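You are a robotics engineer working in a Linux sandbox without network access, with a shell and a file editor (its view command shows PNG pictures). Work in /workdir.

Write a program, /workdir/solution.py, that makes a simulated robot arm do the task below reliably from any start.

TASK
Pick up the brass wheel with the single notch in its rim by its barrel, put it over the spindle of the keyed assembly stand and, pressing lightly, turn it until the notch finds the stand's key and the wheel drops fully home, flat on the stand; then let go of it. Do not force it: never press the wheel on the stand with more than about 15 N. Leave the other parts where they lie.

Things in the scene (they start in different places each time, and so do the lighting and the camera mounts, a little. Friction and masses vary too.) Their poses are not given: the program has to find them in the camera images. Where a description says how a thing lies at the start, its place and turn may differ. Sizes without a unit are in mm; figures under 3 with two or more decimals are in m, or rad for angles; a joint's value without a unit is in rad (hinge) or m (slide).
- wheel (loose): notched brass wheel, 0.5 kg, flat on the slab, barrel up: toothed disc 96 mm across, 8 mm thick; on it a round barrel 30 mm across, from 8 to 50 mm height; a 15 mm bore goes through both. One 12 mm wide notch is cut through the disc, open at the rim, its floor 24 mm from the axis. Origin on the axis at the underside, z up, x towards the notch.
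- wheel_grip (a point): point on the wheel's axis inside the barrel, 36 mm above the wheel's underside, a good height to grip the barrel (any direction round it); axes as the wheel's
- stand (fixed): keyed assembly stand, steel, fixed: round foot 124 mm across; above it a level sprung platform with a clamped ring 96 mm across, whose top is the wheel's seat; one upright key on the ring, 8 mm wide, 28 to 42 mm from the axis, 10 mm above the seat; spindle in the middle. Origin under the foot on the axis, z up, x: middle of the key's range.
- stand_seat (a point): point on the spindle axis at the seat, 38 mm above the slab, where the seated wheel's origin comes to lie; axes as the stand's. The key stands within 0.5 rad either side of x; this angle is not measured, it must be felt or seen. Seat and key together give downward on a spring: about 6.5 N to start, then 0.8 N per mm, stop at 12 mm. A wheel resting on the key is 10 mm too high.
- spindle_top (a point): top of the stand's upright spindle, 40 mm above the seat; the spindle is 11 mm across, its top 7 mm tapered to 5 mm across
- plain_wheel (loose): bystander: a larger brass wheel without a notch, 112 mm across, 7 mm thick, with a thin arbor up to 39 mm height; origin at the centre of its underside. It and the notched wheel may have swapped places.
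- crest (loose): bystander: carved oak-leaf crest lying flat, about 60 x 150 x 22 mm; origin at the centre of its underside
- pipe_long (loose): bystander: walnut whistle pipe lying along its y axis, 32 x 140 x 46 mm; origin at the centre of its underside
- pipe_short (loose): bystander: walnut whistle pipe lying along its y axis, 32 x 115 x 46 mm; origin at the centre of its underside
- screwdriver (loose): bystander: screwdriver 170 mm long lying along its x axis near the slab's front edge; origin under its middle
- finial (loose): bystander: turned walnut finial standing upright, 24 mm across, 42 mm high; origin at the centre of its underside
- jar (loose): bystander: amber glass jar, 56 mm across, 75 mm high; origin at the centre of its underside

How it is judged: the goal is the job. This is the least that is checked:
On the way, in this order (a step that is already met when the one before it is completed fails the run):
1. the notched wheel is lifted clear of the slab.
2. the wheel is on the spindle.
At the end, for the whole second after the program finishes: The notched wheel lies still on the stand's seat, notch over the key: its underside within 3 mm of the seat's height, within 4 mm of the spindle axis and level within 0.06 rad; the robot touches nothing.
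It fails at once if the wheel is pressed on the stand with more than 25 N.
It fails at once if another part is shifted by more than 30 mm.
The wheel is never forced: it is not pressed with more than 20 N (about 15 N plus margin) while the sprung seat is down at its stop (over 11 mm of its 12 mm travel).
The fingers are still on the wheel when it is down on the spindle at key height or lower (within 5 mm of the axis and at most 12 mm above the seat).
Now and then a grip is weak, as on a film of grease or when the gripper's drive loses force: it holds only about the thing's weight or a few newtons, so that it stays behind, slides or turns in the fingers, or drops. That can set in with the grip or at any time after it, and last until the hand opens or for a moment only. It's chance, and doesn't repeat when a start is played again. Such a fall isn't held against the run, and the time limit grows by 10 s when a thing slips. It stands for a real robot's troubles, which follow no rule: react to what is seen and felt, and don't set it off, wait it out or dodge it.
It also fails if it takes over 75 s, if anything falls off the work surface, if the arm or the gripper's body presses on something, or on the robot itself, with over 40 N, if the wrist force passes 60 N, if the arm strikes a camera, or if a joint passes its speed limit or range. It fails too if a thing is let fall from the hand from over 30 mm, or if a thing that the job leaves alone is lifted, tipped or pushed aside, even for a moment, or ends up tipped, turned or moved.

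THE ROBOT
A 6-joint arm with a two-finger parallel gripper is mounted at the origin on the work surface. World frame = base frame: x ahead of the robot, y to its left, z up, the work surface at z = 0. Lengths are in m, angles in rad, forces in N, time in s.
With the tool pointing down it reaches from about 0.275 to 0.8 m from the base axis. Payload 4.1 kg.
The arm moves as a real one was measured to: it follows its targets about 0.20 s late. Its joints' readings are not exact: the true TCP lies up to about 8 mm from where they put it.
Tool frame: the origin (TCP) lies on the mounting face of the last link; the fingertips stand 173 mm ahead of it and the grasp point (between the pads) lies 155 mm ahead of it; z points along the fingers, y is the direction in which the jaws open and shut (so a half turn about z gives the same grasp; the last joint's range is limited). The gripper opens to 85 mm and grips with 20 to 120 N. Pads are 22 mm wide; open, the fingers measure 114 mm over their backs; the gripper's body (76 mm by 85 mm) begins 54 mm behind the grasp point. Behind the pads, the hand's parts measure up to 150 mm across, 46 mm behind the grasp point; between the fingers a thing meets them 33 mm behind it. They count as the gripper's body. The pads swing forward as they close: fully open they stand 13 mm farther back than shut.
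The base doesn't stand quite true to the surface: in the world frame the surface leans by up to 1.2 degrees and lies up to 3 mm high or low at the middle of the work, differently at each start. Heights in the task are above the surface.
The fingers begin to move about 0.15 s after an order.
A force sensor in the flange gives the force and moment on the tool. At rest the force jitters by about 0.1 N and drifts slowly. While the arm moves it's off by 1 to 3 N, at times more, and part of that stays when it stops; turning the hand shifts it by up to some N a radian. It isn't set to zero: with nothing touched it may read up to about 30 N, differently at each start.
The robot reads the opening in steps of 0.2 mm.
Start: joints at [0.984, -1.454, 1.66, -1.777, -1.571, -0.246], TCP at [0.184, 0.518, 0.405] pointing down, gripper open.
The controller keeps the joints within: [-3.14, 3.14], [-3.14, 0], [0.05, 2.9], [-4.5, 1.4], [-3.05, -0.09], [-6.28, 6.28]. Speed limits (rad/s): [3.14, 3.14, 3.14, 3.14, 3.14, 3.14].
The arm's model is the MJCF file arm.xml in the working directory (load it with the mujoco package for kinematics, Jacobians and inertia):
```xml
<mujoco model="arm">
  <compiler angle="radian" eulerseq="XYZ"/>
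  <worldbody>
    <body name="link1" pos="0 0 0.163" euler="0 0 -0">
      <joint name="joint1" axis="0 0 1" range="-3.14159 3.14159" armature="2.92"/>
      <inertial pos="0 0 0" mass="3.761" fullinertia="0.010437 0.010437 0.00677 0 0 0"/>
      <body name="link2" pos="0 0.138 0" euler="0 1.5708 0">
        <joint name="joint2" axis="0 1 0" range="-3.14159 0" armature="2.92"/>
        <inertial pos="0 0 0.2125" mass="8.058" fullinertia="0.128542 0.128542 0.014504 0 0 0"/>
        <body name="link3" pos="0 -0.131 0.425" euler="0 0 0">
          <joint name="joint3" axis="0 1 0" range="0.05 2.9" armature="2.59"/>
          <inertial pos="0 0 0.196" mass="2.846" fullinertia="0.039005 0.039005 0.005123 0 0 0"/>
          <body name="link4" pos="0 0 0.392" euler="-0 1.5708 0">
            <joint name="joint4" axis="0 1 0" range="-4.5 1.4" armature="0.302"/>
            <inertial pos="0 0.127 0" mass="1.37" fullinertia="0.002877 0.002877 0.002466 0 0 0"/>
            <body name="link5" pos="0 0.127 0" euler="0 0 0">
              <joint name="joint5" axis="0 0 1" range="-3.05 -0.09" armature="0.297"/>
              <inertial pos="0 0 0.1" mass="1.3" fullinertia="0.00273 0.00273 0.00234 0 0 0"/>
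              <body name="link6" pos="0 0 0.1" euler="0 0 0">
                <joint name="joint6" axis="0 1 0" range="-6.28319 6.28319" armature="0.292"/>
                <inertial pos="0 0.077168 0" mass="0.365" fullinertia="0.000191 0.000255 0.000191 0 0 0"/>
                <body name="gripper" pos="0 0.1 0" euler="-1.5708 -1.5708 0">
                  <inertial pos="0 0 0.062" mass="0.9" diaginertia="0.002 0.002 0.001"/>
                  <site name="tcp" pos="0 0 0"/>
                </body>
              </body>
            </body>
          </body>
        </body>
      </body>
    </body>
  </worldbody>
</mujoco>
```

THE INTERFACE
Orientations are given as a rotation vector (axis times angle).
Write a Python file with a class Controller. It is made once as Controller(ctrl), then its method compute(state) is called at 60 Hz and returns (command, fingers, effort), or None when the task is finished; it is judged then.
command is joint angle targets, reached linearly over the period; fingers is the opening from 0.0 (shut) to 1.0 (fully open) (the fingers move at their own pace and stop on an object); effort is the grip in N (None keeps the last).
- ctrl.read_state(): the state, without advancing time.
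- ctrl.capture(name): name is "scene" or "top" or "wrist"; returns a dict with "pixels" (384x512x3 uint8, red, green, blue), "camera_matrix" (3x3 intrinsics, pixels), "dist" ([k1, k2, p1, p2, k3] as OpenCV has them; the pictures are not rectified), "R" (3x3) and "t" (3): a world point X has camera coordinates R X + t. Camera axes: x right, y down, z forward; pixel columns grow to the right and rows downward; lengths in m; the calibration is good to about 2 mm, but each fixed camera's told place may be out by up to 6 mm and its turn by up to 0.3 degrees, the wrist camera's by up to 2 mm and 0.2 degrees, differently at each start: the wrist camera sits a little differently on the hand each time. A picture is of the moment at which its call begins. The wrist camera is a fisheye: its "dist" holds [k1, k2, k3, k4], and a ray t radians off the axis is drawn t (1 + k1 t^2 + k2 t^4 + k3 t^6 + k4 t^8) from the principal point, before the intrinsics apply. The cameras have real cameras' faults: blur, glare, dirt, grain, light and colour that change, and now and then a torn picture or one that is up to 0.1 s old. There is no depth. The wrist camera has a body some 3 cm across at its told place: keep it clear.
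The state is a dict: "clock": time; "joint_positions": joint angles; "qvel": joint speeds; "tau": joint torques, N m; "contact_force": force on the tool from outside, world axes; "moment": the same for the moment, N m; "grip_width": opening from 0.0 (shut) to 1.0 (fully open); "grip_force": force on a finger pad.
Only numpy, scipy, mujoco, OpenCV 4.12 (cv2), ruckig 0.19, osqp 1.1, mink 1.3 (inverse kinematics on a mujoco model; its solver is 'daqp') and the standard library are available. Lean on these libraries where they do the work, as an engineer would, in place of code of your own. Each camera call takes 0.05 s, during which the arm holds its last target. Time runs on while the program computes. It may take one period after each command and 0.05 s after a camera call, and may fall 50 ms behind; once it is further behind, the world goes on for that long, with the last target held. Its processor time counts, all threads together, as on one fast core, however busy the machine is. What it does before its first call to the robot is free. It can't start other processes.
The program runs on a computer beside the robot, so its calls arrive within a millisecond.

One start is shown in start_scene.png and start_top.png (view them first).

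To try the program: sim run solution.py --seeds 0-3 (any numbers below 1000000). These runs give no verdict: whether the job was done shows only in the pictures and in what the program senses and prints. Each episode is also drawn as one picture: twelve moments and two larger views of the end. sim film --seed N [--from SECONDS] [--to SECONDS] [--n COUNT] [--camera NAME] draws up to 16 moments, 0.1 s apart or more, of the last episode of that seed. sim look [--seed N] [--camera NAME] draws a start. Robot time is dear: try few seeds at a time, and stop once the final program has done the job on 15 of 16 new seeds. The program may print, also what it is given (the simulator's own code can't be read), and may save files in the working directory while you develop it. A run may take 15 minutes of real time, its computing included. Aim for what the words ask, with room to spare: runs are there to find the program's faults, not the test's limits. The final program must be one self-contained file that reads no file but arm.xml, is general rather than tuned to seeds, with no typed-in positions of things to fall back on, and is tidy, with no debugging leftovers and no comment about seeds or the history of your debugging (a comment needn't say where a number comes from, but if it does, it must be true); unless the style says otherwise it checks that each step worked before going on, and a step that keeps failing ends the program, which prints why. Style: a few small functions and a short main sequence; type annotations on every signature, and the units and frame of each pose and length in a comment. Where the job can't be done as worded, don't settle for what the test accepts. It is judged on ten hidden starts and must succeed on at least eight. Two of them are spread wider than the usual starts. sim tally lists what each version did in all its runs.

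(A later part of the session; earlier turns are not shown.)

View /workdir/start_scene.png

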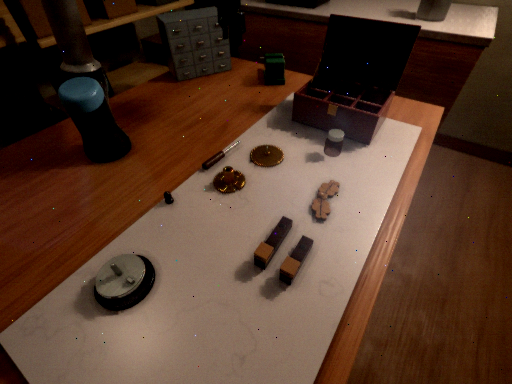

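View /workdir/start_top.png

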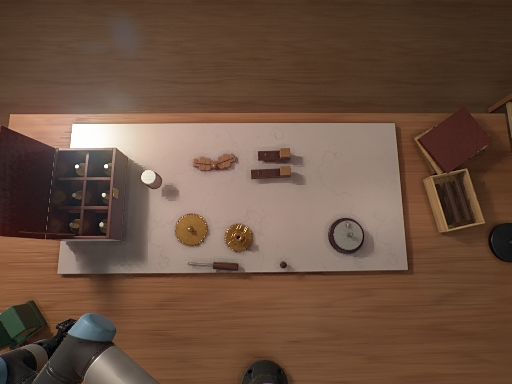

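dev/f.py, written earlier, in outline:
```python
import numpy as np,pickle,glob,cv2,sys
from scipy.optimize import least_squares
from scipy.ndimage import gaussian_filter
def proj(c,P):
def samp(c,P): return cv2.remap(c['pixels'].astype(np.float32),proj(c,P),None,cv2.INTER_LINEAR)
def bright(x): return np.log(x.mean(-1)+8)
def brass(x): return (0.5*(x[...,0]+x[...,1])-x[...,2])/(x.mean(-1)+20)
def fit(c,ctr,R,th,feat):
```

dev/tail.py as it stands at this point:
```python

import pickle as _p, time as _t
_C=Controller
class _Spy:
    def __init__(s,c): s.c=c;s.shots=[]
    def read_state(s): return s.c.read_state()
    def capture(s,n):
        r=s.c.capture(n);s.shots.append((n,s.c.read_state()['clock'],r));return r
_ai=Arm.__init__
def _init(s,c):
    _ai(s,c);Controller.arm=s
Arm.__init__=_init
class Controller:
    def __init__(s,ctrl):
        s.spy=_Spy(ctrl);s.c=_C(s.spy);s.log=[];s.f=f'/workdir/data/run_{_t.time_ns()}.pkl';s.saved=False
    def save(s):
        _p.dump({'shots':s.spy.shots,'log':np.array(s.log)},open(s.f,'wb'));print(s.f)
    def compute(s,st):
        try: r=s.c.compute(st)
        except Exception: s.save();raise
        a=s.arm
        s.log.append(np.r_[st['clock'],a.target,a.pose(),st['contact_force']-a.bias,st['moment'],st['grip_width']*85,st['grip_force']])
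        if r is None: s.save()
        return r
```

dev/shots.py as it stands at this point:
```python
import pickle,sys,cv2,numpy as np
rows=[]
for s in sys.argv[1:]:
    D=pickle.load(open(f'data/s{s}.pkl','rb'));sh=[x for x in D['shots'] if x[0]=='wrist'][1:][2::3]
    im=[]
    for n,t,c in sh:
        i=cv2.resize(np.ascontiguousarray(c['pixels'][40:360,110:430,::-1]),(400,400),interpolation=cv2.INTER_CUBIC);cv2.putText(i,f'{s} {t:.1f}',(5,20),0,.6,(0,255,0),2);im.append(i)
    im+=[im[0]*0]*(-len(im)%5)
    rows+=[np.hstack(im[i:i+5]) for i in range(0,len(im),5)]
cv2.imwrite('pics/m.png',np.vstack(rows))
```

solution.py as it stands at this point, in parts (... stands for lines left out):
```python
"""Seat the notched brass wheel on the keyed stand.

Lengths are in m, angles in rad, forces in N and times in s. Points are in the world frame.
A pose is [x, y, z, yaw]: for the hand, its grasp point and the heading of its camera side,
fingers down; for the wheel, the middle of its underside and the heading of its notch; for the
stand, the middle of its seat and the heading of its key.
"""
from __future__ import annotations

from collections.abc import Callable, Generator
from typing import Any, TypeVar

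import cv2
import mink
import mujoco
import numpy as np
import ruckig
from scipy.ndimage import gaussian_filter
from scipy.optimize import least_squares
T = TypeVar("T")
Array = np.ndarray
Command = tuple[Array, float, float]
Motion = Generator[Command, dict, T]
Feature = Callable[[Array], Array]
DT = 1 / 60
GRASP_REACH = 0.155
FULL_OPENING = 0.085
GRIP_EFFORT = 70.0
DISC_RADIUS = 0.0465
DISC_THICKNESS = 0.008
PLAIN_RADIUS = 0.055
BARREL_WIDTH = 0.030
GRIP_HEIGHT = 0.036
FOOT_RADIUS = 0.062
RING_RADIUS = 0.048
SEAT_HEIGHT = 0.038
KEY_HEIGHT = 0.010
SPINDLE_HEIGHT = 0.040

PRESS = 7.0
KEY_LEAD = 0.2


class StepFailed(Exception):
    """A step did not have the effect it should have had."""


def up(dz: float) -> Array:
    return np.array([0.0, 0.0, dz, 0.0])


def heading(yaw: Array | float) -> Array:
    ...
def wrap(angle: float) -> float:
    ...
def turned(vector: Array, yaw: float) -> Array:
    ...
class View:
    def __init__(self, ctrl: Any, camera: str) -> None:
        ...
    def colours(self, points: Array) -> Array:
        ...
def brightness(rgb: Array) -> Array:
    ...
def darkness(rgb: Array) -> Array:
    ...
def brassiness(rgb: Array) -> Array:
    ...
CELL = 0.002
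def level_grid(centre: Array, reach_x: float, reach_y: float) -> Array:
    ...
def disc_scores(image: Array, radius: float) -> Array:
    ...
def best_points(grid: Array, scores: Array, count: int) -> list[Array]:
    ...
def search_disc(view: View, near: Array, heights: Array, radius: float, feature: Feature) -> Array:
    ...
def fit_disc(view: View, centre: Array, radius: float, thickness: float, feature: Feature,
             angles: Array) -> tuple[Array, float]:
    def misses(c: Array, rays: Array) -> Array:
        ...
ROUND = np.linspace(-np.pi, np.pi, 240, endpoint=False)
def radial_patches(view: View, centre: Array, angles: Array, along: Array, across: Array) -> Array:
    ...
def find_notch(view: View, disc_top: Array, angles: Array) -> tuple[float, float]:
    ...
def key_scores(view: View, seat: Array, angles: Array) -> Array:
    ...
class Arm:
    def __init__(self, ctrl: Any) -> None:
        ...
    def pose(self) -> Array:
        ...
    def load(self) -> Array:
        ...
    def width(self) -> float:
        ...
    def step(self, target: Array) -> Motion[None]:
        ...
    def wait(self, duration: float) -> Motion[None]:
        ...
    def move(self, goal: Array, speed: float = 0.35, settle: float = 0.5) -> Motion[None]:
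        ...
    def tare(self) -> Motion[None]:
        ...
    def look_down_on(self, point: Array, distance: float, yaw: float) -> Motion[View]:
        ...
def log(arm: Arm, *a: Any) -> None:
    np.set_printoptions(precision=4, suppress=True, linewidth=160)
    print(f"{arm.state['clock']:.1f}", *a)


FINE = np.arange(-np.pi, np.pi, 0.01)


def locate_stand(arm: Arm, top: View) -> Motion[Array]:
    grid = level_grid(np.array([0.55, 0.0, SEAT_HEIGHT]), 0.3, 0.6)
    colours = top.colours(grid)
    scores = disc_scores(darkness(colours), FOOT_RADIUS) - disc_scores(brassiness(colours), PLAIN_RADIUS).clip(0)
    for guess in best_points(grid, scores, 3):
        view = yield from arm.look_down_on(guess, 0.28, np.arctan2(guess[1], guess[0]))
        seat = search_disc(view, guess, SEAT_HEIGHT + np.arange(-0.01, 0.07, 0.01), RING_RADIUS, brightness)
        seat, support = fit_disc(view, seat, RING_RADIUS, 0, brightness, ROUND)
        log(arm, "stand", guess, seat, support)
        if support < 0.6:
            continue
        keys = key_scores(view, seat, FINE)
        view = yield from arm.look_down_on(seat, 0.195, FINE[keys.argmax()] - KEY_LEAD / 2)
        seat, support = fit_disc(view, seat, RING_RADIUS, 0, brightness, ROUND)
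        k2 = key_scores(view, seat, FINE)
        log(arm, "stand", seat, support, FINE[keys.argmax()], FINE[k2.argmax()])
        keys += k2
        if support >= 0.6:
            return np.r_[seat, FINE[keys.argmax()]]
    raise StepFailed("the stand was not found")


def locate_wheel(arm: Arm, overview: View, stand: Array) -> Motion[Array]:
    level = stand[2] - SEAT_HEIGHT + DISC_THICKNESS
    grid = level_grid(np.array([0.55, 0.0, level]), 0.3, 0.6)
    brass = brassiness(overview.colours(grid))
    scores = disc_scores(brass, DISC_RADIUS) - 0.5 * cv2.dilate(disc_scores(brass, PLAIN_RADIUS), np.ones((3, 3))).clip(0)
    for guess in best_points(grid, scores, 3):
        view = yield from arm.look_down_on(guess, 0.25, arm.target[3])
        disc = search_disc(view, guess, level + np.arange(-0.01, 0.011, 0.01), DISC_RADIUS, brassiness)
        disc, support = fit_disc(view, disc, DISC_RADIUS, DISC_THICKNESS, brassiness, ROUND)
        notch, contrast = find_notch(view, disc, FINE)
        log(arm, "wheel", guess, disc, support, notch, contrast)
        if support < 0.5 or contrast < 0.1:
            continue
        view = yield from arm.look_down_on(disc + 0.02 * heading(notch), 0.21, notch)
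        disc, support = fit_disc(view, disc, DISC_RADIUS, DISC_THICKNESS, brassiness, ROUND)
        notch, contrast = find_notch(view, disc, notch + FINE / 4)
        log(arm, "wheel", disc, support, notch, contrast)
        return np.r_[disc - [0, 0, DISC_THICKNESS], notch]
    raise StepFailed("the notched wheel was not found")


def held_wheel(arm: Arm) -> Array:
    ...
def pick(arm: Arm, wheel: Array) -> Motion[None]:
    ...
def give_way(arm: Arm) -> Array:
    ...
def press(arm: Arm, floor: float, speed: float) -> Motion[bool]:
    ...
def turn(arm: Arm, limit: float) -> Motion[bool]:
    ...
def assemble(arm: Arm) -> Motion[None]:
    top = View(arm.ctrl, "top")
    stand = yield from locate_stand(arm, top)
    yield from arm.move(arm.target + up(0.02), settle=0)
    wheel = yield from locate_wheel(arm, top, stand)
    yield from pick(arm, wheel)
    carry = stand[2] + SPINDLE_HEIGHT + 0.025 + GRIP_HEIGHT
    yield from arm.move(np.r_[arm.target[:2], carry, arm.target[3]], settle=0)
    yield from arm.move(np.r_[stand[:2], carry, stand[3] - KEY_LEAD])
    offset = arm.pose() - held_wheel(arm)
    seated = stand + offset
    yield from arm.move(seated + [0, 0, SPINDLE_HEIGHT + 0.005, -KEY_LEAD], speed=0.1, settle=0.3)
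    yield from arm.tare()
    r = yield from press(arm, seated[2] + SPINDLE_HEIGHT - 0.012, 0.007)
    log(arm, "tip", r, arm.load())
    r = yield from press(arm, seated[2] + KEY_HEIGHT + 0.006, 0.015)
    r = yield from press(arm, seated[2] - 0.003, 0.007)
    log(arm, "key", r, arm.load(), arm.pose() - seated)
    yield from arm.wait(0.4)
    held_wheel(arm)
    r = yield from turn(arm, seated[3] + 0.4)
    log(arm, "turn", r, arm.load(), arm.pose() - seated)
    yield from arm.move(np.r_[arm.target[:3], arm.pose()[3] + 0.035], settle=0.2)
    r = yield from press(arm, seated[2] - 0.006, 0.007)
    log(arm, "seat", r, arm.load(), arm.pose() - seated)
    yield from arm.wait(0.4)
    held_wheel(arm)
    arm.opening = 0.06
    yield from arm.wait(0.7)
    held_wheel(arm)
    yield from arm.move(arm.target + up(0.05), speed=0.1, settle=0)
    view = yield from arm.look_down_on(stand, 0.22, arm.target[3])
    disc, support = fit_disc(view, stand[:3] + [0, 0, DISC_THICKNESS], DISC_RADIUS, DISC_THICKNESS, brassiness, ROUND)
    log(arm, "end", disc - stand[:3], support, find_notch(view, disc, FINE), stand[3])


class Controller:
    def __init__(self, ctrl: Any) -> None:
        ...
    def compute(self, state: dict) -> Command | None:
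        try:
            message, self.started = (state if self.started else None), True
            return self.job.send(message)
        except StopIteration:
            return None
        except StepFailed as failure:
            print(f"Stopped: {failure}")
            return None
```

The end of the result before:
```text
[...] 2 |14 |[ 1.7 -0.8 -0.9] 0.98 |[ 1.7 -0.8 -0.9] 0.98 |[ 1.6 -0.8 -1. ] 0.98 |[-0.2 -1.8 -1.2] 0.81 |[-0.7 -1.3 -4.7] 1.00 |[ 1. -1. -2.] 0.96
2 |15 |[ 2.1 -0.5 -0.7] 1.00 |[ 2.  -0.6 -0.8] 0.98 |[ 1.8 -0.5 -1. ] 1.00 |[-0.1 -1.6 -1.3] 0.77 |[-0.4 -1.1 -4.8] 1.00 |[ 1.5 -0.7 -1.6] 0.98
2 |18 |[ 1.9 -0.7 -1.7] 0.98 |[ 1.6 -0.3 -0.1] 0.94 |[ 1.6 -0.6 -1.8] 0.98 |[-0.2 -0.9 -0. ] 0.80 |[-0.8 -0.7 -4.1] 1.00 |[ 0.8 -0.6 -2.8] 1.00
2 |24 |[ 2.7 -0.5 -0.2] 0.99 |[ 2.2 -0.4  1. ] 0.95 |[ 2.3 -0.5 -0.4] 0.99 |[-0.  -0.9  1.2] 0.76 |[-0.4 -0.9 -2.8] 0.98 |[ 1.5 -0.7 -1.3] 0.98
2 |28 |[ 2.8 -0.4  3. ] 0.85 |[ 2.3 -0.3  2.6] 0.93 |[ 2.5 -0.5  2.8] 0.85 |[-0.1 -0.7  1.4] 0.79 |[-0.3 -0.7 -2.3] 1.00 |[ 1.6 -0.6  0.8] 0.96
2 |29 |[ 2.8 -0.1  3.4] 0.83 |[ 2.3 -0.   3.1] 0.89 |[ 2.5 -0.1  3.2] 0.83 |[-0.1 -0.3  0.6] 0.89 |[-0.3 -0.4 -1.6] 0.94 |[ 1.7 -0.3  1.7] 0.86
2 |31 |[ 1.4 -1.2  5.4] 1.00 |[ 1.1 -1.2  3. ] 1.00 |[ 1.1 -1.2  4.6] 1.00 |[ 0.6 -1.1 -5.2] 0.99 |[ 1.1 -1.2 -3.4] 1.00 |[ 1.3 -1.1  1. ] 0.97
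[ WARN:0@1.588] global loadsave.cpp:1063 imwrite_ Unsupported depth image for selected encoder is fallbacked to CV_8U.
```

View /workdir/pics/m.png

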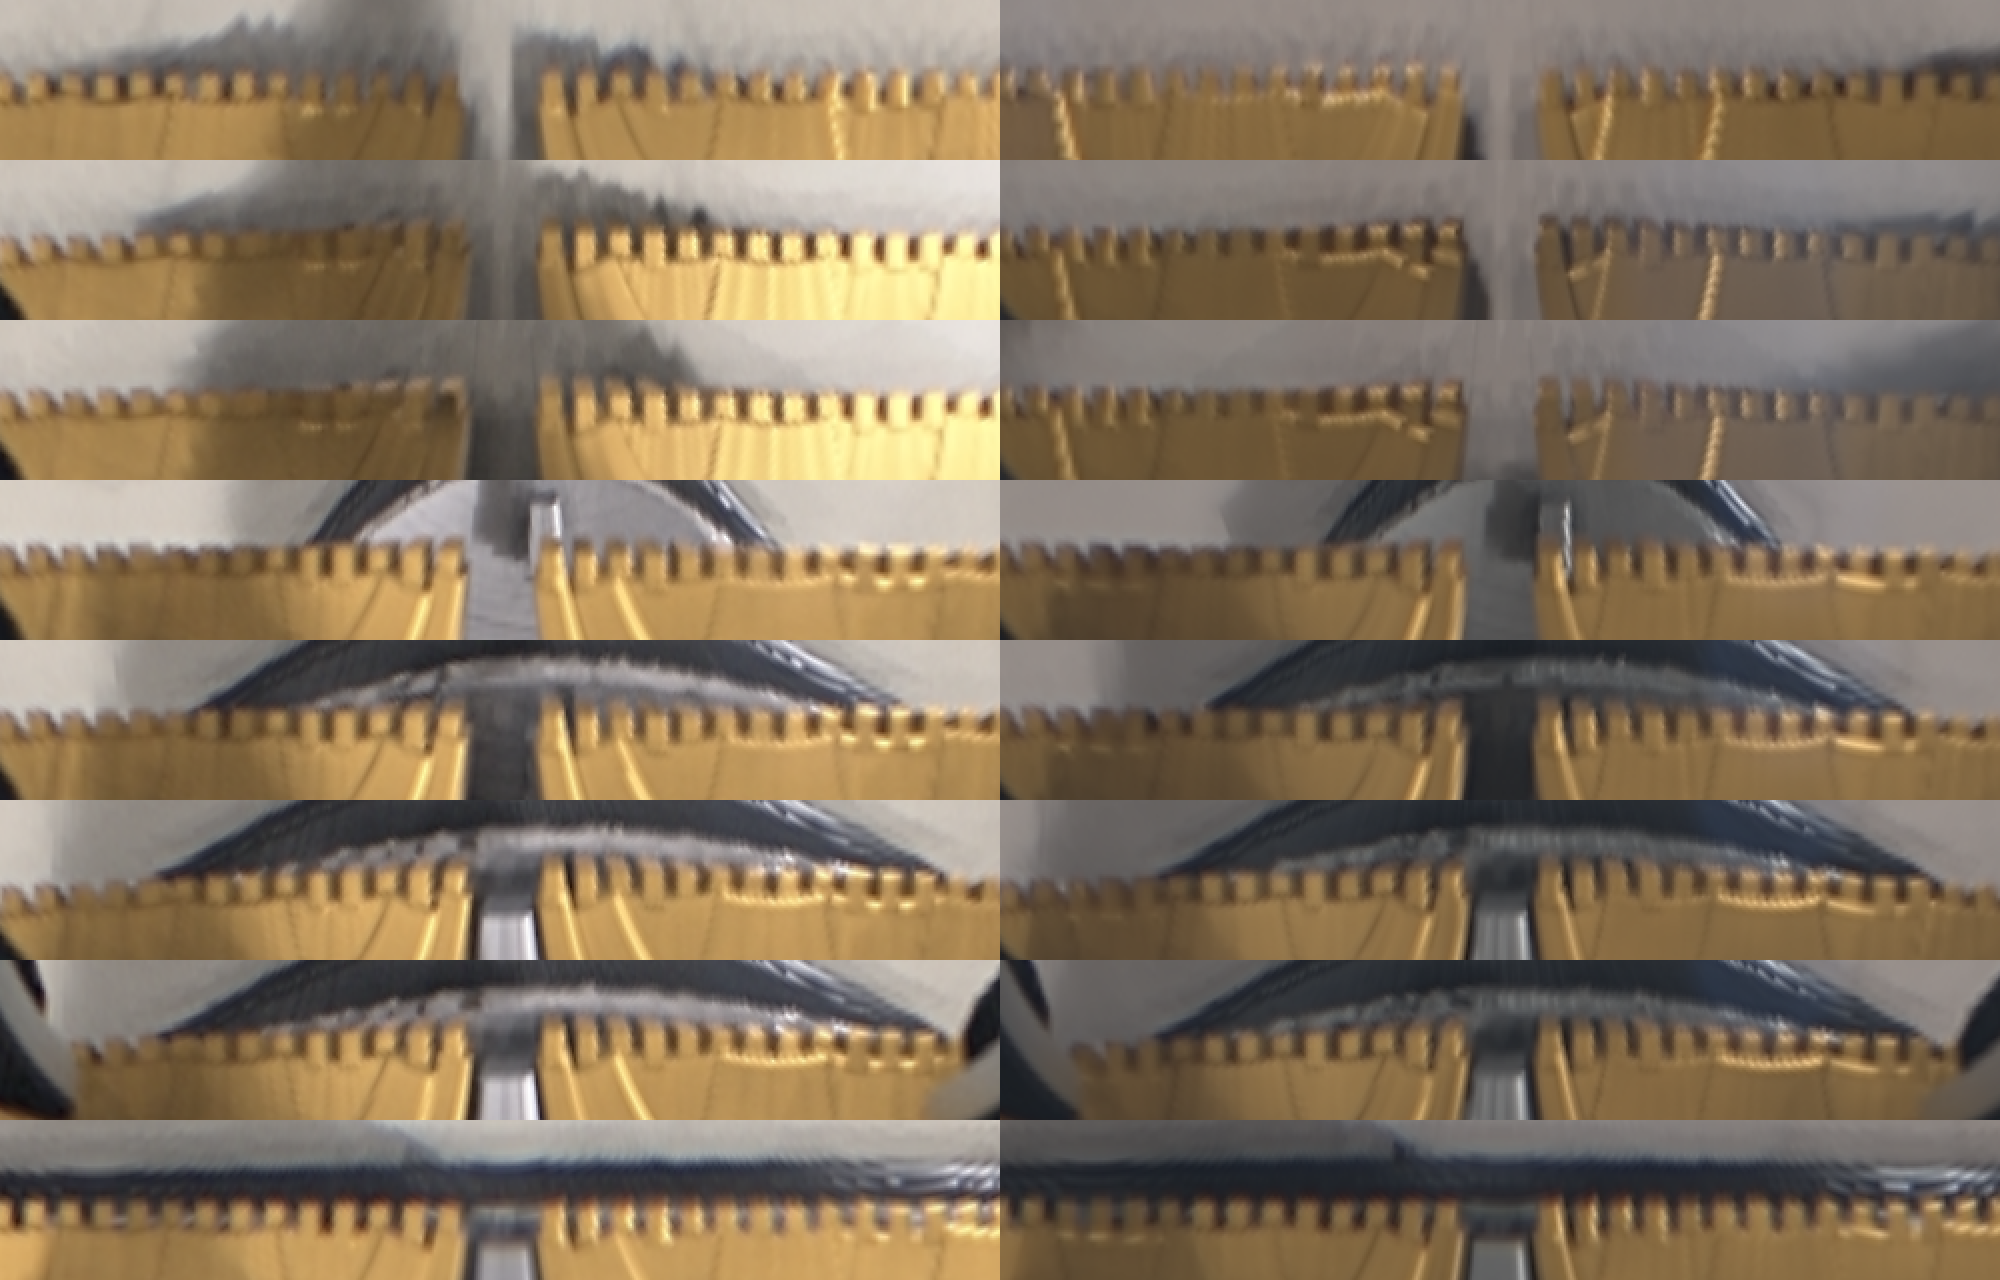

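```bash
cd /workdir; cat > solution.py <<'E'
"""Seat the notched brass wheel on the keyed stand.

Lengths are in m, angles in rad, forces in N and times in s. Points are [x, y, z] in the world
frame. A pose is [x, y, z, yaw] in the world frame:
  hand:  the grasp point, fingers down, and the heading of the side that carries the camera;
  wheel: the middle of its underside and the heading of its notch;
  stand: the middle of its seat and the heading of its key.
Steps that take time are generators: they yield one command per period and are sent the state.
"""
from __future__ import annotations

from collections.abc import Callable, Generator
from typing import Any, TypeVar

import cv2
import mink
import mujoco
import numpy as np
import ruckig
from scipy.ndimage import gaussian_filter, maximum_filter1d
from scipy.optimize import least_squares

T = TypeVar("T")
Array = np.ndarray
Command = tuple[Array, float, float]  # joint targets (rad), opening (0 to 1), grip (N)
Motion = Generator[Command, dict, T]
Feature = Callable[[Array], Array]  # colours to a value that is high on the thing looked for

# Robot
DT = 1 / 60  # s, control period
GRASP_REACH = 0.155  # m, TCP to grasp point along the tool's z
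FULL_OPENING = 0.085  # m, between the pads
WORK_OPENING = 0.060  # m, between the pads; keeps the fingers over the wheel's own disc
GRIP_EFFORT = 70.0  # N
WORK_CENTRE = np.array([0.55, 0.0])  # m, world x and y: middle of the searched area
WORK_REACH = (0.30, 0.60)  # m, half its size along world x and y

# Parts: m; wheel heights are above its underside, stand heights above its seat
DISC_RADIUS = 0.047  # to the tooth tips as the camera sees them
DISC_THICKNESS = 0.008
BARREL_WIDTH = 0.030
GRIP_HEIGHT = 0.036
PLAIN_RADIUS = 0.055  # the wheel without a notch
FOOT_RADIUS = 0.062
RING_RADIUS = 0.048
SLAB_TO_SEAT = 0.038
KEY_HEIGHT = 0.010
SPINDLE_HEIGHT = 0.040

# Method
CELL = 0.002  # m, side of a cell in the level search grids
RIM = np.linspace(-np.pi, np.pi, 240, endpoint=False)  # rad, where a rim is sampled
HEADINGS = np.arange(-np.pi, np.pi, 0.01)  # rad, where a notch or key is looked for
MIN_SUPPORT = 0.55  # share of a rim that has to agree with its circle
CARRY_HEIGHT = SPINDLE_HEIGHT + 0.025  # m, carried wheel above the seat
CROSSWISE = np.pi / 2  # rad, hand's yaw less the notch's: the jaws resist the key's tipping moment
KEY_LEAD = 0.2  # rad, the wheel is set down this far short of the key
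KEY_OVERRUN = 0.3  # rad, and turned at most this far beyond it
TURN_SPEED = 0.15  # rad/s
FEEL_SPEED = 0.007  # m/s, wherever contact is expected
CONTACT_FORCE = 5.0  # N
ATTEMPTS = 5
LAST_START = 66.0  # s, no attempt begins later


class StepFailed(Exception):
    """A step did not have the effect it should have had."""


class WheelLost(StepFailed):
    """The wheel is neither in the hand nor where it was expected."""


# ---------------------------------------------------------------------------- geometry

def up(dz: float) -> Array:
    """Pose change: dz (m) along world z."""
    return np.array([0.0, 0.0, dz, 0.0])


def heading(yaw: Array | float) -> Array:
    """Level unit vector(s) at yaw (rad) from world x."""
    return np.stack([np.cos(yaw), np.sin(yaw), np.zeros_like(yaw)], -1)


def wrap(angle: float) -> float:
    """The angle (rad) brought into [-pi, pi)."""
    return (angle + np.pi) % (2 * np.pi) - np.pi


def turned(vector: Array, yaw: float) -> Array:
    """The vector turned by yaw (rad) about world z."""
    return mink.SO3.from_z_radians(yaw).apply(vector)


def apart(a: Array, b: Array) -> float:
    """Level distance (m) between two world points or poses."""
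    return float(np.linalg.norm(a[:2] - b[:2]))


# ---------------------------------------------------------------------------- vision

class View:
    """A still picture: the median of three, which drops torn frames and some grain."""

    def __init__(self, ctrl: Any, camera: str) -> None:
        shots = [ctrl.capture(camera) for _ in range(3)]
        shot = shots[-1]
        self.pixels = np.median([s["pixels"] for s in shots], axis=0).astype(np.float32)
        self.lens = cv2.fisheye if camera == "wrist" else cv2
        self.calibration = (cv2.Rodrigues(shot["R"])[0], shot["t"], shot["camera_matrix"],
                            np.array(shot["dist"], float))
        self.origin = -shot["R"].T @ shot["t"]  # m, world

    def colours(self, points: Array) -> Array:
        """RGB seen at an array of world points (m), in the array's shape."""
        uv = self.lens.projectPoints(points.reshape(1, -1, 3), *self.calibration)[0]
        uv = uv.reshape(len(points), -1, 2).astype(np.float32)
        rgb = cv2.remap(self.pixels, uv, None, cv2.INTER_LINEAR, borderMode=cv2.BORDER_REPLICATE)
        return rgb.reshape(points.shape)


def brightness(rgb: Array) -> Array:
    """Log grey level, so that an edge is as strong in shade as in light."""
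    return np.log(rgb.mean(-1) + 8)


def brassiness(rgb: Array) -> Array:
    """Yellowness relative to the grey level."""
    return (rgb[..., 1] - rgb[..., 2]) / (rgb.mean(-1) + 20)


def tooth_tips(rgb: Array) -> Array:
    """Yellowness of a rim sampled at RIM (first axis), with the gaps between teeth filled."""
    return maximum_filter1d((rgb[..., 1] - rgb[..., 2]) / np.sqrt(rgb.mean(-1) + 20), 5, axis=0)


def level_grid(centre: Array, z: float, reach: tuple[float, float]) -> Array:
    """World points at height z, within reach of centre along x and y (all m)."""
    x, y = np.mgrid[-reach[0]:reach[0]:CELL, -reach[1]:reach[1]:CELL]
    return np.stack([centre[0] + x, centre[1] + y, np.full_like(x, z)], -1)


def disc_scores(image: Array, radius: float) -> Array:
    """For each grid cell, how well the image falls off all round at radius (m): at most 1."""
    slope = np.array(np.gradient(cv2.GaussianBlur(image, (0, 0), 1.0)))
    slope /= np.hypot(*slope) + 0.02
    half = int(radius / CELL) + 4
    offset = np.mgrid[-half:half + 1, -half:half + 1]
    distance = np.hypot(*offset) + 1e-9
    ring = np.exp(-(distance - radius / CELL) ** 2)
    ring /= ring.sum()
    return -sum(cv2.filter2D(s, -1, ring * o / distance) for s, o in zip(slope, offset))


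def best_points(grid: Array, scores: Array, count: int) -> list[Array]:
    """The best scoring world points (m) of the grid, well apart from each other."""
    points = []
    for _ in range(count):
        points.append(grid.reshape(-1, 3)[scores.argmax()])
        scores = np.where(np.linalg.norm(grid - points[-1], axis=-1) < 0.05, -np.inf, scores)
    return points


def stand_guesses(top: View) -> list[Array]:
    """World points (m) where the top picture shows a dark disc like the stand's foot."""
    grid = level_grid(WORK_CENTRE, SLAB_TO_SEAT, WORK_REACH)
    rgb = top.colours(grid)
    brass = disc_scores(brassiness(rgb), PLAIN_RADIUS).clip(0)
    return best_points(grid, disc_scores(-brightness(rgb), FOOT_RADIUS) - 0.5 * brass, 3)


def wheel_guesses(top: View, stand: Array) -> list[Array]:
    """World points (m) where the top picture shows a brass disc of the notched wheel's size."""
    grid = level_grid(WORK_CENTRE, stand[2] - SLAB_TO_SEAT + DISC_THICKNESS, WORK_REACH)
    brass = brassiness(top.colours(grid))
    plain = cv2.dilate(disc_scores(brass, PLAIN_RADIUS), np.ones((5, 5))).clip(0)
    return best_points(grid, disc_scores(brass, DISC_RADIUS) - 0.4 * plain, 3)


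def search_disc(view: View, near: Array, heights: Array, radius: float, feature: Feature) -> Array:
    """Rough world centre of a level disc close to near, at one of the world heights (all m)."""
    grids = np.array([level_grid(near, z, (0.09, 0.09)) for z in heights])
    scores = np.array([disc_scores(feature(view.colours(grid)), radius) for grid in grids])
    return best_points(grids, scores, 1)[0]


def fit_disc(view: View, centre: Array, radius: float, thickness: float, feature: Feature,
             angles: Array = RIM) -> Array | None:
    """World centre (m) of a level disc's top, refined from its outline; None if it isn't there."""
    def misses(top: Array, rays: Array) -> Array:
        cuts = [view.origin + rays * (top[2] - depth - view.origin[2]) / rays[:, 2:]
                for depth in (0.0, thickness)]
        return np.linalg.norm((np.array(cuts) - top)[..., :2], axis=-1).min(0) - radius

    for span in (0.008, 0.005, 0.004):
        radii = radius + np.arange(-span, span, 0.0002)
        points = centre + heading(angles)[:, None] * radii[:, None]
        slope = gaussian_filter(feature(view.colours(points)), (2.5, 4), (0, 1), mode="nearest")
        rays = points[np.arange(len(angles)), slope.argmin(1)] - view.origin
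        fit = least_squares(misses, centre, args=(rays,), bounds=(centre - 0.01, centre + 0.01),
                            loss="cauchy", f_scale=0.0005, x_scale=0.001)
        centre = fit.x
    return centre if np.mean(np.abs(fit.fun) < 0.0012) >= MIN_SUPPORT else None


def spokes(view: View, centre: Array, along: Array, across: Array) -> Array:
    """RGB of a level strip out from the world centre at each of HEADINGS (along, across: m)."""
    return view.colours(centre + heading(HEADINGS)[:, None, None] * along[:, None, None]
                        + heading(HEADINGS + np.pi / 2)[:, None, None] * across[:, None])


def key_scores(view: View, seat: Array) -> Array:
    """For each of HEADINGS, how clearly all four edges of the key's top show (seat: m, world)."""
    along, across = np.arange(24, 47) / 1000, np.arange(-7, 8) / 1000
    strips = brightness(spokes(view, seat + [0, 0, KEY_HEIGHT], along, across))
    sides = np.abs(np.gradient(strips[:, 6:17].mean(1), axis=1))
    ends = np.abs(np.gradient(strips[:, :, 5:10].mean(2), axis=1))
    edges = [sides[:, 2:5].mean(1), sides[:, 10:13].mean(1),
             ends[:, 2:6].max(1), ends[:, 17:20].max(1)]
    return np.prod(edges, axis=0) ** 0.25


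def see_wheel(view: View, near: Array, heights: Array) -> Array | None:
    """Pose of the notched wheel close to near, its underside about one of the heights (m, world)."""
    disc = search_disc(view, near, heights + DISC_THICKNESS, DISC_RADIUS, brassiness)
    disc = fit_disc(view, disc, DISC_RADIUS, DISC_THICKNESS, tooth_tips)
    if disc is None:
        return None
    along, across = np.arange(30, 43, 2) / 1000, np.arange(-11, 12) / 1000
    brass = brassiness(spokes(view, disc, along, across)).mean(1)
    gap = np.abs(across) < 0.0065
    contrast = gaussian_filter(brass[:, ~gap].mean(1) - brass[:, gap].mean(1), 1, mode="wrap")
    if contrast.max() < 0.3 * np.median(brass):
        return None
    return np.r_[disc, HEADINGS[contrast.argmax()]] - up(DISC_THICKNESS)


# ---------------------------------------------------------------------------- arm

class Arm:
    """Drives the hand's pose and the fingers, and keeps the latest readings."""

    def __init__(self, ctrl: Any) -> None:
        model = mujoco.MjModel.from_xml_path("arm.xml")
        self.ctrl = ctrl
        self.state = ctrl.read_state()
        self.measured = mink.Configuration(model)
        self.commanded = mink.Configuration(model, np.array(self.state["joint_positions"]))
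        self.task = mink.FrameTask("tcp", "site", position_cost=1.0, orientation_cost=1.0)
        self.target = np.zeros(4)  # commanded hand pose
        self.target = self.pose()
        self.opening = FULL_OPENING  # m, commanded
        self.force = np.array(self.state["contact_force"])  # N, world, smoothed
        self.bias = self.force.copy()  # N, world
        shot = ctrl.capture("wrist")
        camera = -shot["R"].T @ shot["t"] - self.target[:3]
        self.camera = turned(camera, -self.target[3])  # m, from the grasp point, world axes at yaw 0

    def pose(self) -> Array:
        """Hand pose by the joints' readings."""
        self.measured.update(np.array(self.state["joint_positions"]))
        tcp = self.measured.get_transform_frame_to_world("tcp", "site").as_matrix()
        yaw = self.target[3] + wrap(np.arctan2(tcp[1, 0], tcp[0, 0]) - self.target[3])
        return np.r_[tcp[:3, 3] + GRASP_REACH * tcp[:3, 2], yaw]

    def load(self) -> Array:
        """Force on the hand (N, world) since the last tare."""
        return self.force - self.bias

    def on_barrel(self) -> bool:
        """Whether the fingers have stopped at the barrel's width."""
        return abs(self.state["grip_width"] * FULL_OPENING - BARREL_WIDTH) < 0.006

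    def step(self, target: Array) -> Motion[None]:
        """Command the hand pose for one period."""
        self.target = np.array(target)
        down = mink.SO3.from_z_radians(target[3]) @ mink.SO3.from_x_radians(np.pi)
        tcp = self.target[:3] + [0, 0, GRASP_REACH]
        self.task.set_target(mink.SE3.from_rotation_and_translation(down, tcp))
        for _ in range(2):
            speeds = mink.solve_ik(self.commanded, [self.task], DT, "daqp", damping=1e-6)
            self.commanded.integrate_inplace(speeds, DT)
        self.state = yield self.commanded.q, self.opening / FULL_OPENING, GRIP_EFFORT
        self.force += 0.35 * (self.state["contact_force"] - self.force)

    def wait(self, duration: float) -> Motion[None]:
        """Hold the target for the duration (s)."""
        for _ in range(round(duration / DT)):
            yield from self.step(self.target)

    def move(self, goal: Array, speed: float = 0.35, settle: float = 0.5) -> Motion[None]:
        """Go straight to the hand pose at up to speed (m/s), then settle (s)."""
        request, path = ruckig.InputParameter(4), ruckig.Trajectory(4)
        request.current_position, request.target_position = list(self.target), list(goal)
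        request.max_velocity = [speed] * 3 + [1.8]
        request.max_acceleration = [0.8] * 3 + [4.0]
        request.max_jerk = [5.0] * 3 + [25.0]
        request.synchronization = ruckig.Synchronization.Phase
        ruckig.Ruckig(4).calculate(request, path)
        for t in np.arange(DT, path.duration + DT, DT):
            yield from self.step(path.at_time(min(t, path.duration))[0])
        yield from self.wait(settle)

    def rise_to(self, z: float) -> Motion[None]:
        """Go straight up to world height z (m), unless the grasp point is higher already."""
        yield from self.move(self.target + up(max(z - self.target[2], 0.0)), settle=0.1)

    def tare(self) -> Motion[None]:
        """Take the present force as zero."""
        readings = []
        for _ in range(12):
            yield from self.step(self.target)
            readings.append(self.state["contact_force"])
        self.bias = np.mean(readings, axis=0)

    def look_down_on(self, point: Array, distance: float, yaw: float) -> Motion[View]:
        """Wrist picture from the distance (m) straight above the world point, hand at yaw (rad)."""
        yield from self.move(np.r_[point[:3] - turned(self.camera, yaw), yaw] + up(distance))
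        return View(self.ctrl, "wrist")

    def give_way(self) -> Array:
        """Pose change for one period that eases a sideways load above 4 N."""
        side = self.load()[:2]
        size = max(np.linalg.norm(side), 1e-6)
        speed = np.clip(0.0004 * (size - 4.0), 0.0, 0.003)  # m/s
        return np.r_[side / size * speed * DT, 0.0, 0.0]

    def press(self, floor: float, speed: float = FEEL_SPEED) -> Motion[bool]:
        """Sink at speed (m/s) until contact (True) or to the world height floor (m, False)."""
        while self.target[2] > floor and self.load()[2] < CONTACT_FORCE:
            rate = speed if np.linalg.norm(self.load()[:2]) < 8.0 else 0.2 * speed
            yield from self.step(self.target + self.give_way() - up(rate * DT))
        return self.load()[2] >= CONTACT_FORCE


# ---------------------------------------------------------------------------- steps

def locate_stand(arm: Arm, guesses: list[Array]) -> Motion[Array]:
    """Stand pose. The last look has the hand turned as for seating, so camera errors cancel."""
    for guess in guesses:
        view = yield from arm.look_down_on(guess, 0.28, arm.target[3])
        heights = SLAB_TO_SEAT + np.arange(-0.01, 0.07, 0.01)
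        seat = search_disc(view, guess, heights, RING_RADIUS, brightness)
        seat = fit_disc(view, seat, RING_RADIUS, 0.0, brightness)
        if seat is None:
            continue
        keys = key_scores(view, seat)
        view = yield from arm.look_down_on(seat, 0.2, wrap(HEADINGS[keys.argmax()] + CROSSWISE))
        seat = fit_disc(view, seat, RING_RADIUS, 0.0, brightness)
        if seat is not None:
            keys += key_scores(view, seat)
            return np.r_[seat, HEADINGS[keys.argmax()]]
    raise StepFailed("the stand was not found")


def grip_yaw(wheel: Array, stand: Array) -> float:
    """Hand yaw (rad). A wheel left on the key leans away from it; closing this way rights it."""
    return wrap((stand if apart(wheel, stand) < 0.012 else wheel)[3] + CROSSWISE)


def locate_wheel(arm: Arm, guesses: list[Array], stand: Array) -> Motion[Array]:
    """Wheel pose, from a first look and a closer one with the hand turned as for gripping."""
    slab = stand[2] - SLAB_TO_SEAT  # m, world height
    for guess in guesses:
        yield from arm.rise_to(slab + 0.13)
        view = yield from arm.look_down_on(np.r_[guess[:2], slab], 0.27, arm.target[3])
        wheel = see_wheel(view, guess, slab + np.arange(-0.01, 0.06, 0.01))
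        if wheel is None:
            continue
        view = yield from arm.look_down_on(wheel, 0.23, grip_yaw(wheel, stand))
        wheel = see_wheel(view, wheel, wheel[2:3])
        if wheel is not None:
            return wheel
    raise WheelLost("the notched wheel was not found")


def see_hold(arm: Arm) -> Array:
    """Vector (m, world) from the held wheel's origin to the grasp point, from the visible rim."""
    view, hand = View(arm.ctrl, "wrist"), arm.pose()
    if not arm.on_barrel():
        raise WheelLost("the wheel is not between the fingers")
    for slide in (0.0, 0.01, 0.02):  # m, down in the fingers
        guess = hand + up(DISC_THICKNESS - GRIP_HEIGHT - slide)
        disc = fit_disc(view, guess[:3], DISC_RADIUS, DISC_THICKNESS, tooth_tips,
                        hand[3] + RIM[np.abs(RIM) < 1.7])
        if disc is not None and apart(disc, hand) < 0.01:
            return hand[:3] - disc + [0, 0, DISC_THICKNESS]
    raise StepFailed("the wheel was not seen hanging in the fingers")


def pick_up(arm: Arm, wheel: Array, stand: Array) -> Motion[None]:
    """Grip the barrel, and lift a little to see that the wheel comes along."""
    grasp = np.r_[wheel[:3], grip_yaw(wheel, stand)] + up(GRIP_HEIGHT)
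    if apart(wheel, stand) < 0.012:
        grasp[:3] = stand[:3] + [0, 0, KEY_HEIGHT + GRIP_HEIGHT]
    arm.opening = WORK_OPENING
    yield from arm.move(grasp + up(0.05), settle=0.1)
    yield from arm.move(grasp, speed=0.1, settle=0.3)
    arm.opening = 0.0
    yield from arm.wait(0.8)
    before = see_hold(arm)
    yield from arm.move(grasp + up(0.012), speed=0.1, settle=0.3)
    if see_hold(arm)[2] - before[2] > 0.005:
        raise StepFailed("the wheel slid in the fingers")


def put_over_spindle(arm: Arm, stand: Array, twist: float) -> Motion[Array]:
    """Carry the wheel over and lower it onto the key; twist (rad) is hand yaw less notch yaw.

    Returns the hand pose at which the wheel should be home.
    """
    yaw = wrap(stand[3] + twist)
    above = np.r_[stand[:3], yaw - KEY_LEAD] + up(CARRY_HEIGHT + GRIP_HEIGHT)
    yield from arm.rise_to(above[2])
    yield from arm.move(above)
    home = np.r_[stand[:3] + see_hold(arm), yaw]
    yield from arm.move(home + [0, 0, SPINDLE_HEIGHT + 0.005, -KEY_LEAD], speed=0.1, settle=0.3)
    yield from arm.tare()
    if (yield from arm.press(home[2] + SPINDLE_HEIGHT - 0.010)):
        raise StepFailed("the bore did not go over the spindle")
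    yield from arm.press(home[2] + KEY_HEIGHT + 0.006, speed=0.015)
    if not (yield from arm.press(home[2] - 0.005)):
        raise StepFailed("the key was not felt under the wheel")
    return home


def turn_home(arm: Arm, home: Array) -> Motion[None]:
    """Turn on the sprung key until it stops pushing back, then follow down to the seat."""
    yield from arm.wait(0.3)
    dropped = max(arm.pose()[2] - 0.006, home[2])  # m, world height of the grasp point
    while arm.pose()[2] > dropped:
        pressed = arm.load()[2]
        while arm.load()[2] > pressed - 3.5:
            if arm.target[3] > home[3] + KEY_OVERRUN:
                raise StepFailed("the notch did not find the key")
            if np.linalg.norm(arm.load()) > 14.0:
                raise StepFailed("the wheel bound while it was turned")
            yield from arm.step(arm.target + arm.give_way() + [0, 0, 0, TURN_SPEED * DT])
        yield from arm.wait(0.15)
        yield from arm.press(home[2] - 0.005)
        yield from arm.wait(0.3)


def let_go(arm: Arm) -> Motion[None]:
    """Open the fingers and lift them clear of the barrel."""
    arm.opening = WORK_OPENING
    yield from arm.wait(0.7)
    yield from arm.move(arm.target + up(0.05), speed=0.15, settle=0.0)


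def check_seated(arm: Arm, stand: Array) -> Motion[None]:
    """See that the free wheel lies on the seat with its notch over the key."""
    view = yield from arm.look_down_on(stand, 0.22, wrap(stand[3] + CROSSWISE))
    wheel = see_wheel(view, stand, stand[2:3] + 0.005)
    if wheel is None:
        raise StepFailed("the wheel was not seen on the stand")
    height, turn = wheel[2] - stand[2], wrap(wheel[3] - stand[3])
    seen = (f"{1000 * height:.1f} mm above the seat, {1000 * apart(wheel, stand):.1f} mm off the "
            f"axis, notch {turn:.2f} rad from the key")
    if height > 0.004 or apart(wheel, stand) > 0.005 or abs(turn) > 0.12:
        raise StepFailed(f"the wheel is not home: {seen}")
    print(f"Seated: {seen}")


def put_down(arm: Arm, spot: Array, stand: Array) -> Motion[Array]:
    """Leave the wheel on the spindle if it is on it, else at the spot (a wheel pose on the slab).

    Returns the world point (m) where it was left.
    """
    on_spindle = (apart(arm.target, stand) < 0.012
                  and arm.target[2] < stand[2] + GRIP_HEIGHT + SPINDLE_HEIGHT - 0.012)
    if arm.opening > 0.0:
        return stand[:3]
    if not on_spindle:
        if apart(arm.target, spot) > 0.012:
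            yield from arm.rise_to(stand[2] + CARRY_HEIGHT + GRIP_HEIGHT)
            yield from arm.move(np.r_[spot[:2], arm.target[2:]], settle=0.1)
            yield from arm.move(np.r_[spot[:3], arm.target[3]] + up(GRIP_HEIGHT + 0.025))
        yield from arm.tare()
        yield from arm.press(spot[2] + GRIP_HEIGHT)
    yield from let_go(arm)
    return arm.target[:3]


def assemble(arm: Arm) -> Motion[None]:
    """The whole job. After a slip the wheel is found again and gripped anew."""
    parked = arm.target
    top = View(arm.ctrl, "top")
    stand = yield from locate_stand(arm, stand_guesses(top))
    guesses, spot = wheel_guesses(top, stand), None
    for _ in range(ATTEMPTS):
        try:
            wheel = yield from locate_wheel(arm, guesses, stand)
            spot = wheel if spot is None else spot
            yield from pick_up(arm, wheel, stand)
            home = yield from put_over_spindle(arm, stand, grip_yaw(wheel, stand) - wheel[3])
            yield from turn_home(arm, home)
            yield from let_go(arm)
            yield from check_seated(arm, stand)
            return
        except WheelLost as failure:
            print(f"{arm.state['clock']:.1f} s: {failure}")
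            yield from let_go(arm)
            yield from arm.rise_to(parked[2])
            yield from arm.move(parked, settle=0.2)
            guesses = wheel_guesses(View(arm.ctrl, "top"), stand)
        except StepFailed as failure:
            print(f"{arm.state['clock']:.1f} s: {failure}")
            guesses = [(yield from put_down(arm, spot, stand))]
        if arm.state["clock"] > LAST_START:
            raise StepFailed("no time is left for another attempt")
    raise StepFailed(f"the wheel is not home after {ATTEMPTS} attempts")


class Controller:
    """Runs the job one control period at a time."""

    def __init__(self, ctrl: Any) -> None:
        self.job = assemble(Arm(ctrl))
        self.started = False

    def compute(self, state: dict) -> Command | None:
        """The next command, or None when the job is done or given up."""
        message, self.started = (state if self.started else None), True
        try:
            return self.job.send(message)
        except StopIteration:
            return None
        except StepFailed as failure:
            print(f"Stopped: {failure}")
            return None
E
cat > dev/tail.py <<'E'

import pickle as _p, time as _t, inspect as _i
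np.set_printoptions(precision=4, suppress=True, linewidth=160)
_C=Controller
_F=f'/workdir/data/run_{_t.time_ns()}.pkl'
class _Spy:
    def __init__(s,c): s.c=c
    def read_state(s): return s.c.read_state()
    def capture(s,n):
        r=s.c.capture(n);_put(('shot',(n,s.c.read_state()['clock'],r)));return r
def _put(x):
    with open(_F,'ab') as f: _p.dump(x,f)
_ai=Arm.__init__
def _init(s,c):
    _ai(s,c);Controller.arm=s
Arm.__init__=_init
def _wrap(n):
    f=globals()[n]
    def say(r):
        a=Controller.arm;Controller.done[n]=a.state['clock'];print(f"  {a.state['clock']:.1f} {n}",r,'z %.4f yaw %.3f'%tuple(a.pose()[2:]),a.load().round(1),round(a.state['grip_force']))
    if _i.isgeneratorfunction(f):
        def g(*a,**k):
            r=yield from f(*a,**k);say(r);return r
    else:
        def g(*a,**k):
            r=f(*a,**k);say(r);return r
    globals()[n]=g
for _n in ('locate_stand','locate_wheel','see_hold','put_over_spindle','turn_home','put_down'): _wrap(_n)
def _inject(c,st,r): return r
class Controller:
    done={}
    def __init__(s,ctrl):
        print(_F);s.c=_C(_Spy(ctrl));s.log=[]
    def compute(s,st):
        r=s.c.compute(st);a=s.arm
        s.log.append(np.r_[st['clock'],a.target,a.pose(),st['contact_force']-a.bias,st['moment'],st['grip_width']*85,st['grip_force']])
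        if r is None or len(s.log)>=6: _put(('log',s.log));s.log=[]
        return r if r is None else _inject(s,st,r)
E
cat > dev/run.sh <<'E'
#!/bin/bash
cd /workdir; cat solution.py dev/tail.py $2 > dev/rec.py; sim run dev/rec.py --seeds $1 > dev/last.txt; grep -v -E "data/run_|printed:" dev/last.txt
awk '/^seed [0-9]+:/{s=$2+0} /data\/run_/{print $1, s}' dev/last.txt | while read f s; do mv $f data/r$s.pkl; done
E
cat > dev/ld.py <<'E'
import pickle,numpy as np
def load(s):
    D={'shots':[],'log':[]}
    with open(f'/workdir/data/r{s}.pkl','rb') as f:
        try:
            while 1:
                k,v=pickle.load(f)
                if k=='shot': D['shots'].append(v)
                else: D['log']+=v
        except EOFError: pass
    D['log']=np.array(D['log']);return D
E
sed -i "s/D=pickle.load(open(f'data\/s{s}.pkl','rb'))/D=__import__('ld').load(s)/" dev/shots.py dev/t1.py
dev/run.sh 1-4
```

```text
seed 1: ran (39.54 s, 0.57 s of it while the program computed)
  peaks (forces smoothed over 0.04 s; joint_speed as a share of its limit): {'wrist_N': 13.3, 'joint_speed': 0.33}
      5.2 locate_stand [ 0.6315 -0.1378  0.0636  0.1784] z 0.1430 yaw 1.749 [2.2 2.7 0.6] 0
      9.7 locate_wheel [0.4789 0.1591 0.0271 0.7984] z 0.1343 yaw 2.369 [2.6 6.8 0.2] 0
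      12.6 see_hold [ 0.0022 -0.0002  0.0348] z 0.0634 yaw 2.369 [2.9 7.1 5. ] 71
      13.5 see_hold [ 0.0022 -0.0001  0.0402] z 0.0744 yaw 2.369 [ 2.9  6.9 -5.2] 73
    13.5 s: the wheel slid in the fingers
      16.2 put_down [0.4789 0.1591 0.1182] z 0.1112 yaw 2.369 [-0.7  0.   5.6] 0
      19.6 locate_wheel [0.4783 0.1579 0.0268 0.8084] z 0.1338 yaw 2.379 [ 0.2 -0.5  5.5] 0
      22.5 see_hold [ 0.0023 -0.0003  0.0345] z 0.0632 yaw 2.379 [ 0.   0.3 10.9] 71
      23.4 see_hold [ 0.0024 -0.0002  0.0341] z 0.0742 yaw 2.379 [-0.2 -0.2 -0.1] 70
      26.4 see_hold [ 0.0015 -0.0018  0.0367] z 0.1640 yaw 1.549 [-1.5 -5.  -0.4] 70
      31.8 put_over_spindle [ 0.633  -0.1396  0.1003  1.7492] z 0.1094 yaw 1.549 [-1.5  0.1  5.4] 71
      35.4 turn_home None z 0.0988 yaw 1.764 [-0.3  2.   8.1] 71
    Seated: 3.3 mm above the seat, 1.8 mm off the axis, notch 0.01 rad from the key
seed 2: ran (32.97 s, 0.57 s of it while the program computed)
  peaks (forces smoothed over 0.04 s; joint_speed as a share of its limit): {'wrist_N': 6.77, 'joint_speed': 0.68}
      5.2 locate_stand [ 0.5444 -0.181   0.06   -0.2216] z 0.1391 yaw 1.349 [0.4 0.1 0.2] 0
      11.9 locate_wheel [0.6267 0.2422 0.0283 2.0384] z 0.1361 yaw -2.674 [-2.7  2.5 -0.1] 0
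      14.9 see_hold [0.002  0.0004 0.0348] z 0.0648 yaw -2.674 [-2.1  2.7  3.2] 70
      15.8 see_hold [0.0021 0.0006 0.0347] z 0.0755 yaw -2.674 [-3.   3.3 -5.4] 69
      20.1 see_hold [-0.0011 -0.0016  0.0367] z 0.1605 yaw 1.149 [ 0.3  0.  -5.9] 69
      25.3 put_over_spindle [ 0.5433 -0.1826  0.0967  1.3492] z 0.1069 yaw 1.149 [-0.9 -0.2  5.4] 70
      28.8 turn_home None z 0.0966 yaw 1.359 [-0.6 -0.4  7.7] 70
    Seated: 3.8 mm above the seat, 0.9 mm off the axis, notch 0.00 rad from the key
seed 3: ran (32.32 s, 0.48 s of it while the program computed)
  peaks (forces smoothed over 0.04 s; joint_speed as a share of its limit): {'wrist_N': 7.47, 'joint_speed': 0.63}
      5.3 locate_stand [ 0.5325 -0.2243  0.0603 -0.3616] z 0.1388 yaw 1.019 [ 0.5 -0.5 -0.8] 0
      11.1 locate_wheel [ 0.5553 -0.0182  0.0219  2.3284] z 0.1291 yaw -2.394 [-3.3 -2.6 -0.5] 0
      13.9 see_hold [0.0013 0.0021 0.0353] z 0.0582 yaw -2.384 [-3.9 -1.4  3.3] 69
      14.8 see_hold [0.0014 0.002  0.035 ] z 0.0692 yaw -2.384 [-3.9 -2.2 -6.6] 69
      18.9 see_hold [-0.0005 -0.0023  0.0375] z 0.1609 yaw 1.009 [ 0.4  0.2 -6.2] 69
      24.4 put_over_spindle [ 0.5321 -0.2266  0.0978  1.2092] z 0.1067 yaw 1.009 [-1.4  0.4  5.6] 70
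      28.1 turn_home None z 0.0960 yaw 1.257 [-2.6 -0.6  6.7] 70
    Seated: 3.0 mm above the seat, 1.4 mm off the axis, notch 0.05 rad from the key
seed 4: ran (32.92 s, 0.5 s of it while the program computed)
  peaks (forces smoothed over 0.04 s; joint_speed as a share of its limit): {'wrist_N': 7.17, 'joint_speed': 0.68}
      5.3 locate_stand [ 0.5247 -0.2361  0.0681 -0.2216] z 0.1472 yaw 1.369 [0.9 0.2 0. ] 0
      11.6 locate_wheel [0.4288 0.1163 0.0284 2.4284] z 0.1354 yaw -2.294 [8.6 4.1 0.1] 0
      14.5 see_hold [0.0014 0.0018 0.0356] z 0.0646 yaw -2.284 [9.2 4.6 3.6] 70
      15.4 see_hold [0.0016 0.002  0.0362] z 0.0757 yaw -2.284 [ 9.2  3.8 -6.5] 69
      19.6 see_hold [-0.0007 -0.0021  0.0376] z 0.1685 yaw 1.149 [ 0.2  1.1 -6. ] 69
      25.1 put_over_spindle [ 0.524  -0.2382  0.1057  1.3492] z 0.1133 yaw 1.149 [-1.3  0.4  5.4] 70
      28.7 turn_home None z 0.1027 yaw 1.369 [-0.9 -0.5  7.5] 70
    Seated: 3.2 mm above the seat, 1.8 mm off the axis, notch 0.02 rad from the key
seed 1 drawn, picture: /workdir/pics/film_25_1.png
seed 2 drawn, picture: /workdir/pics/film_25_2.png
seed 3 drawn, picture: /workdir/pics/film_25_3.png
seed 4 drawn, picture: /workdir/pics/film_25_4.png
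4 run
```

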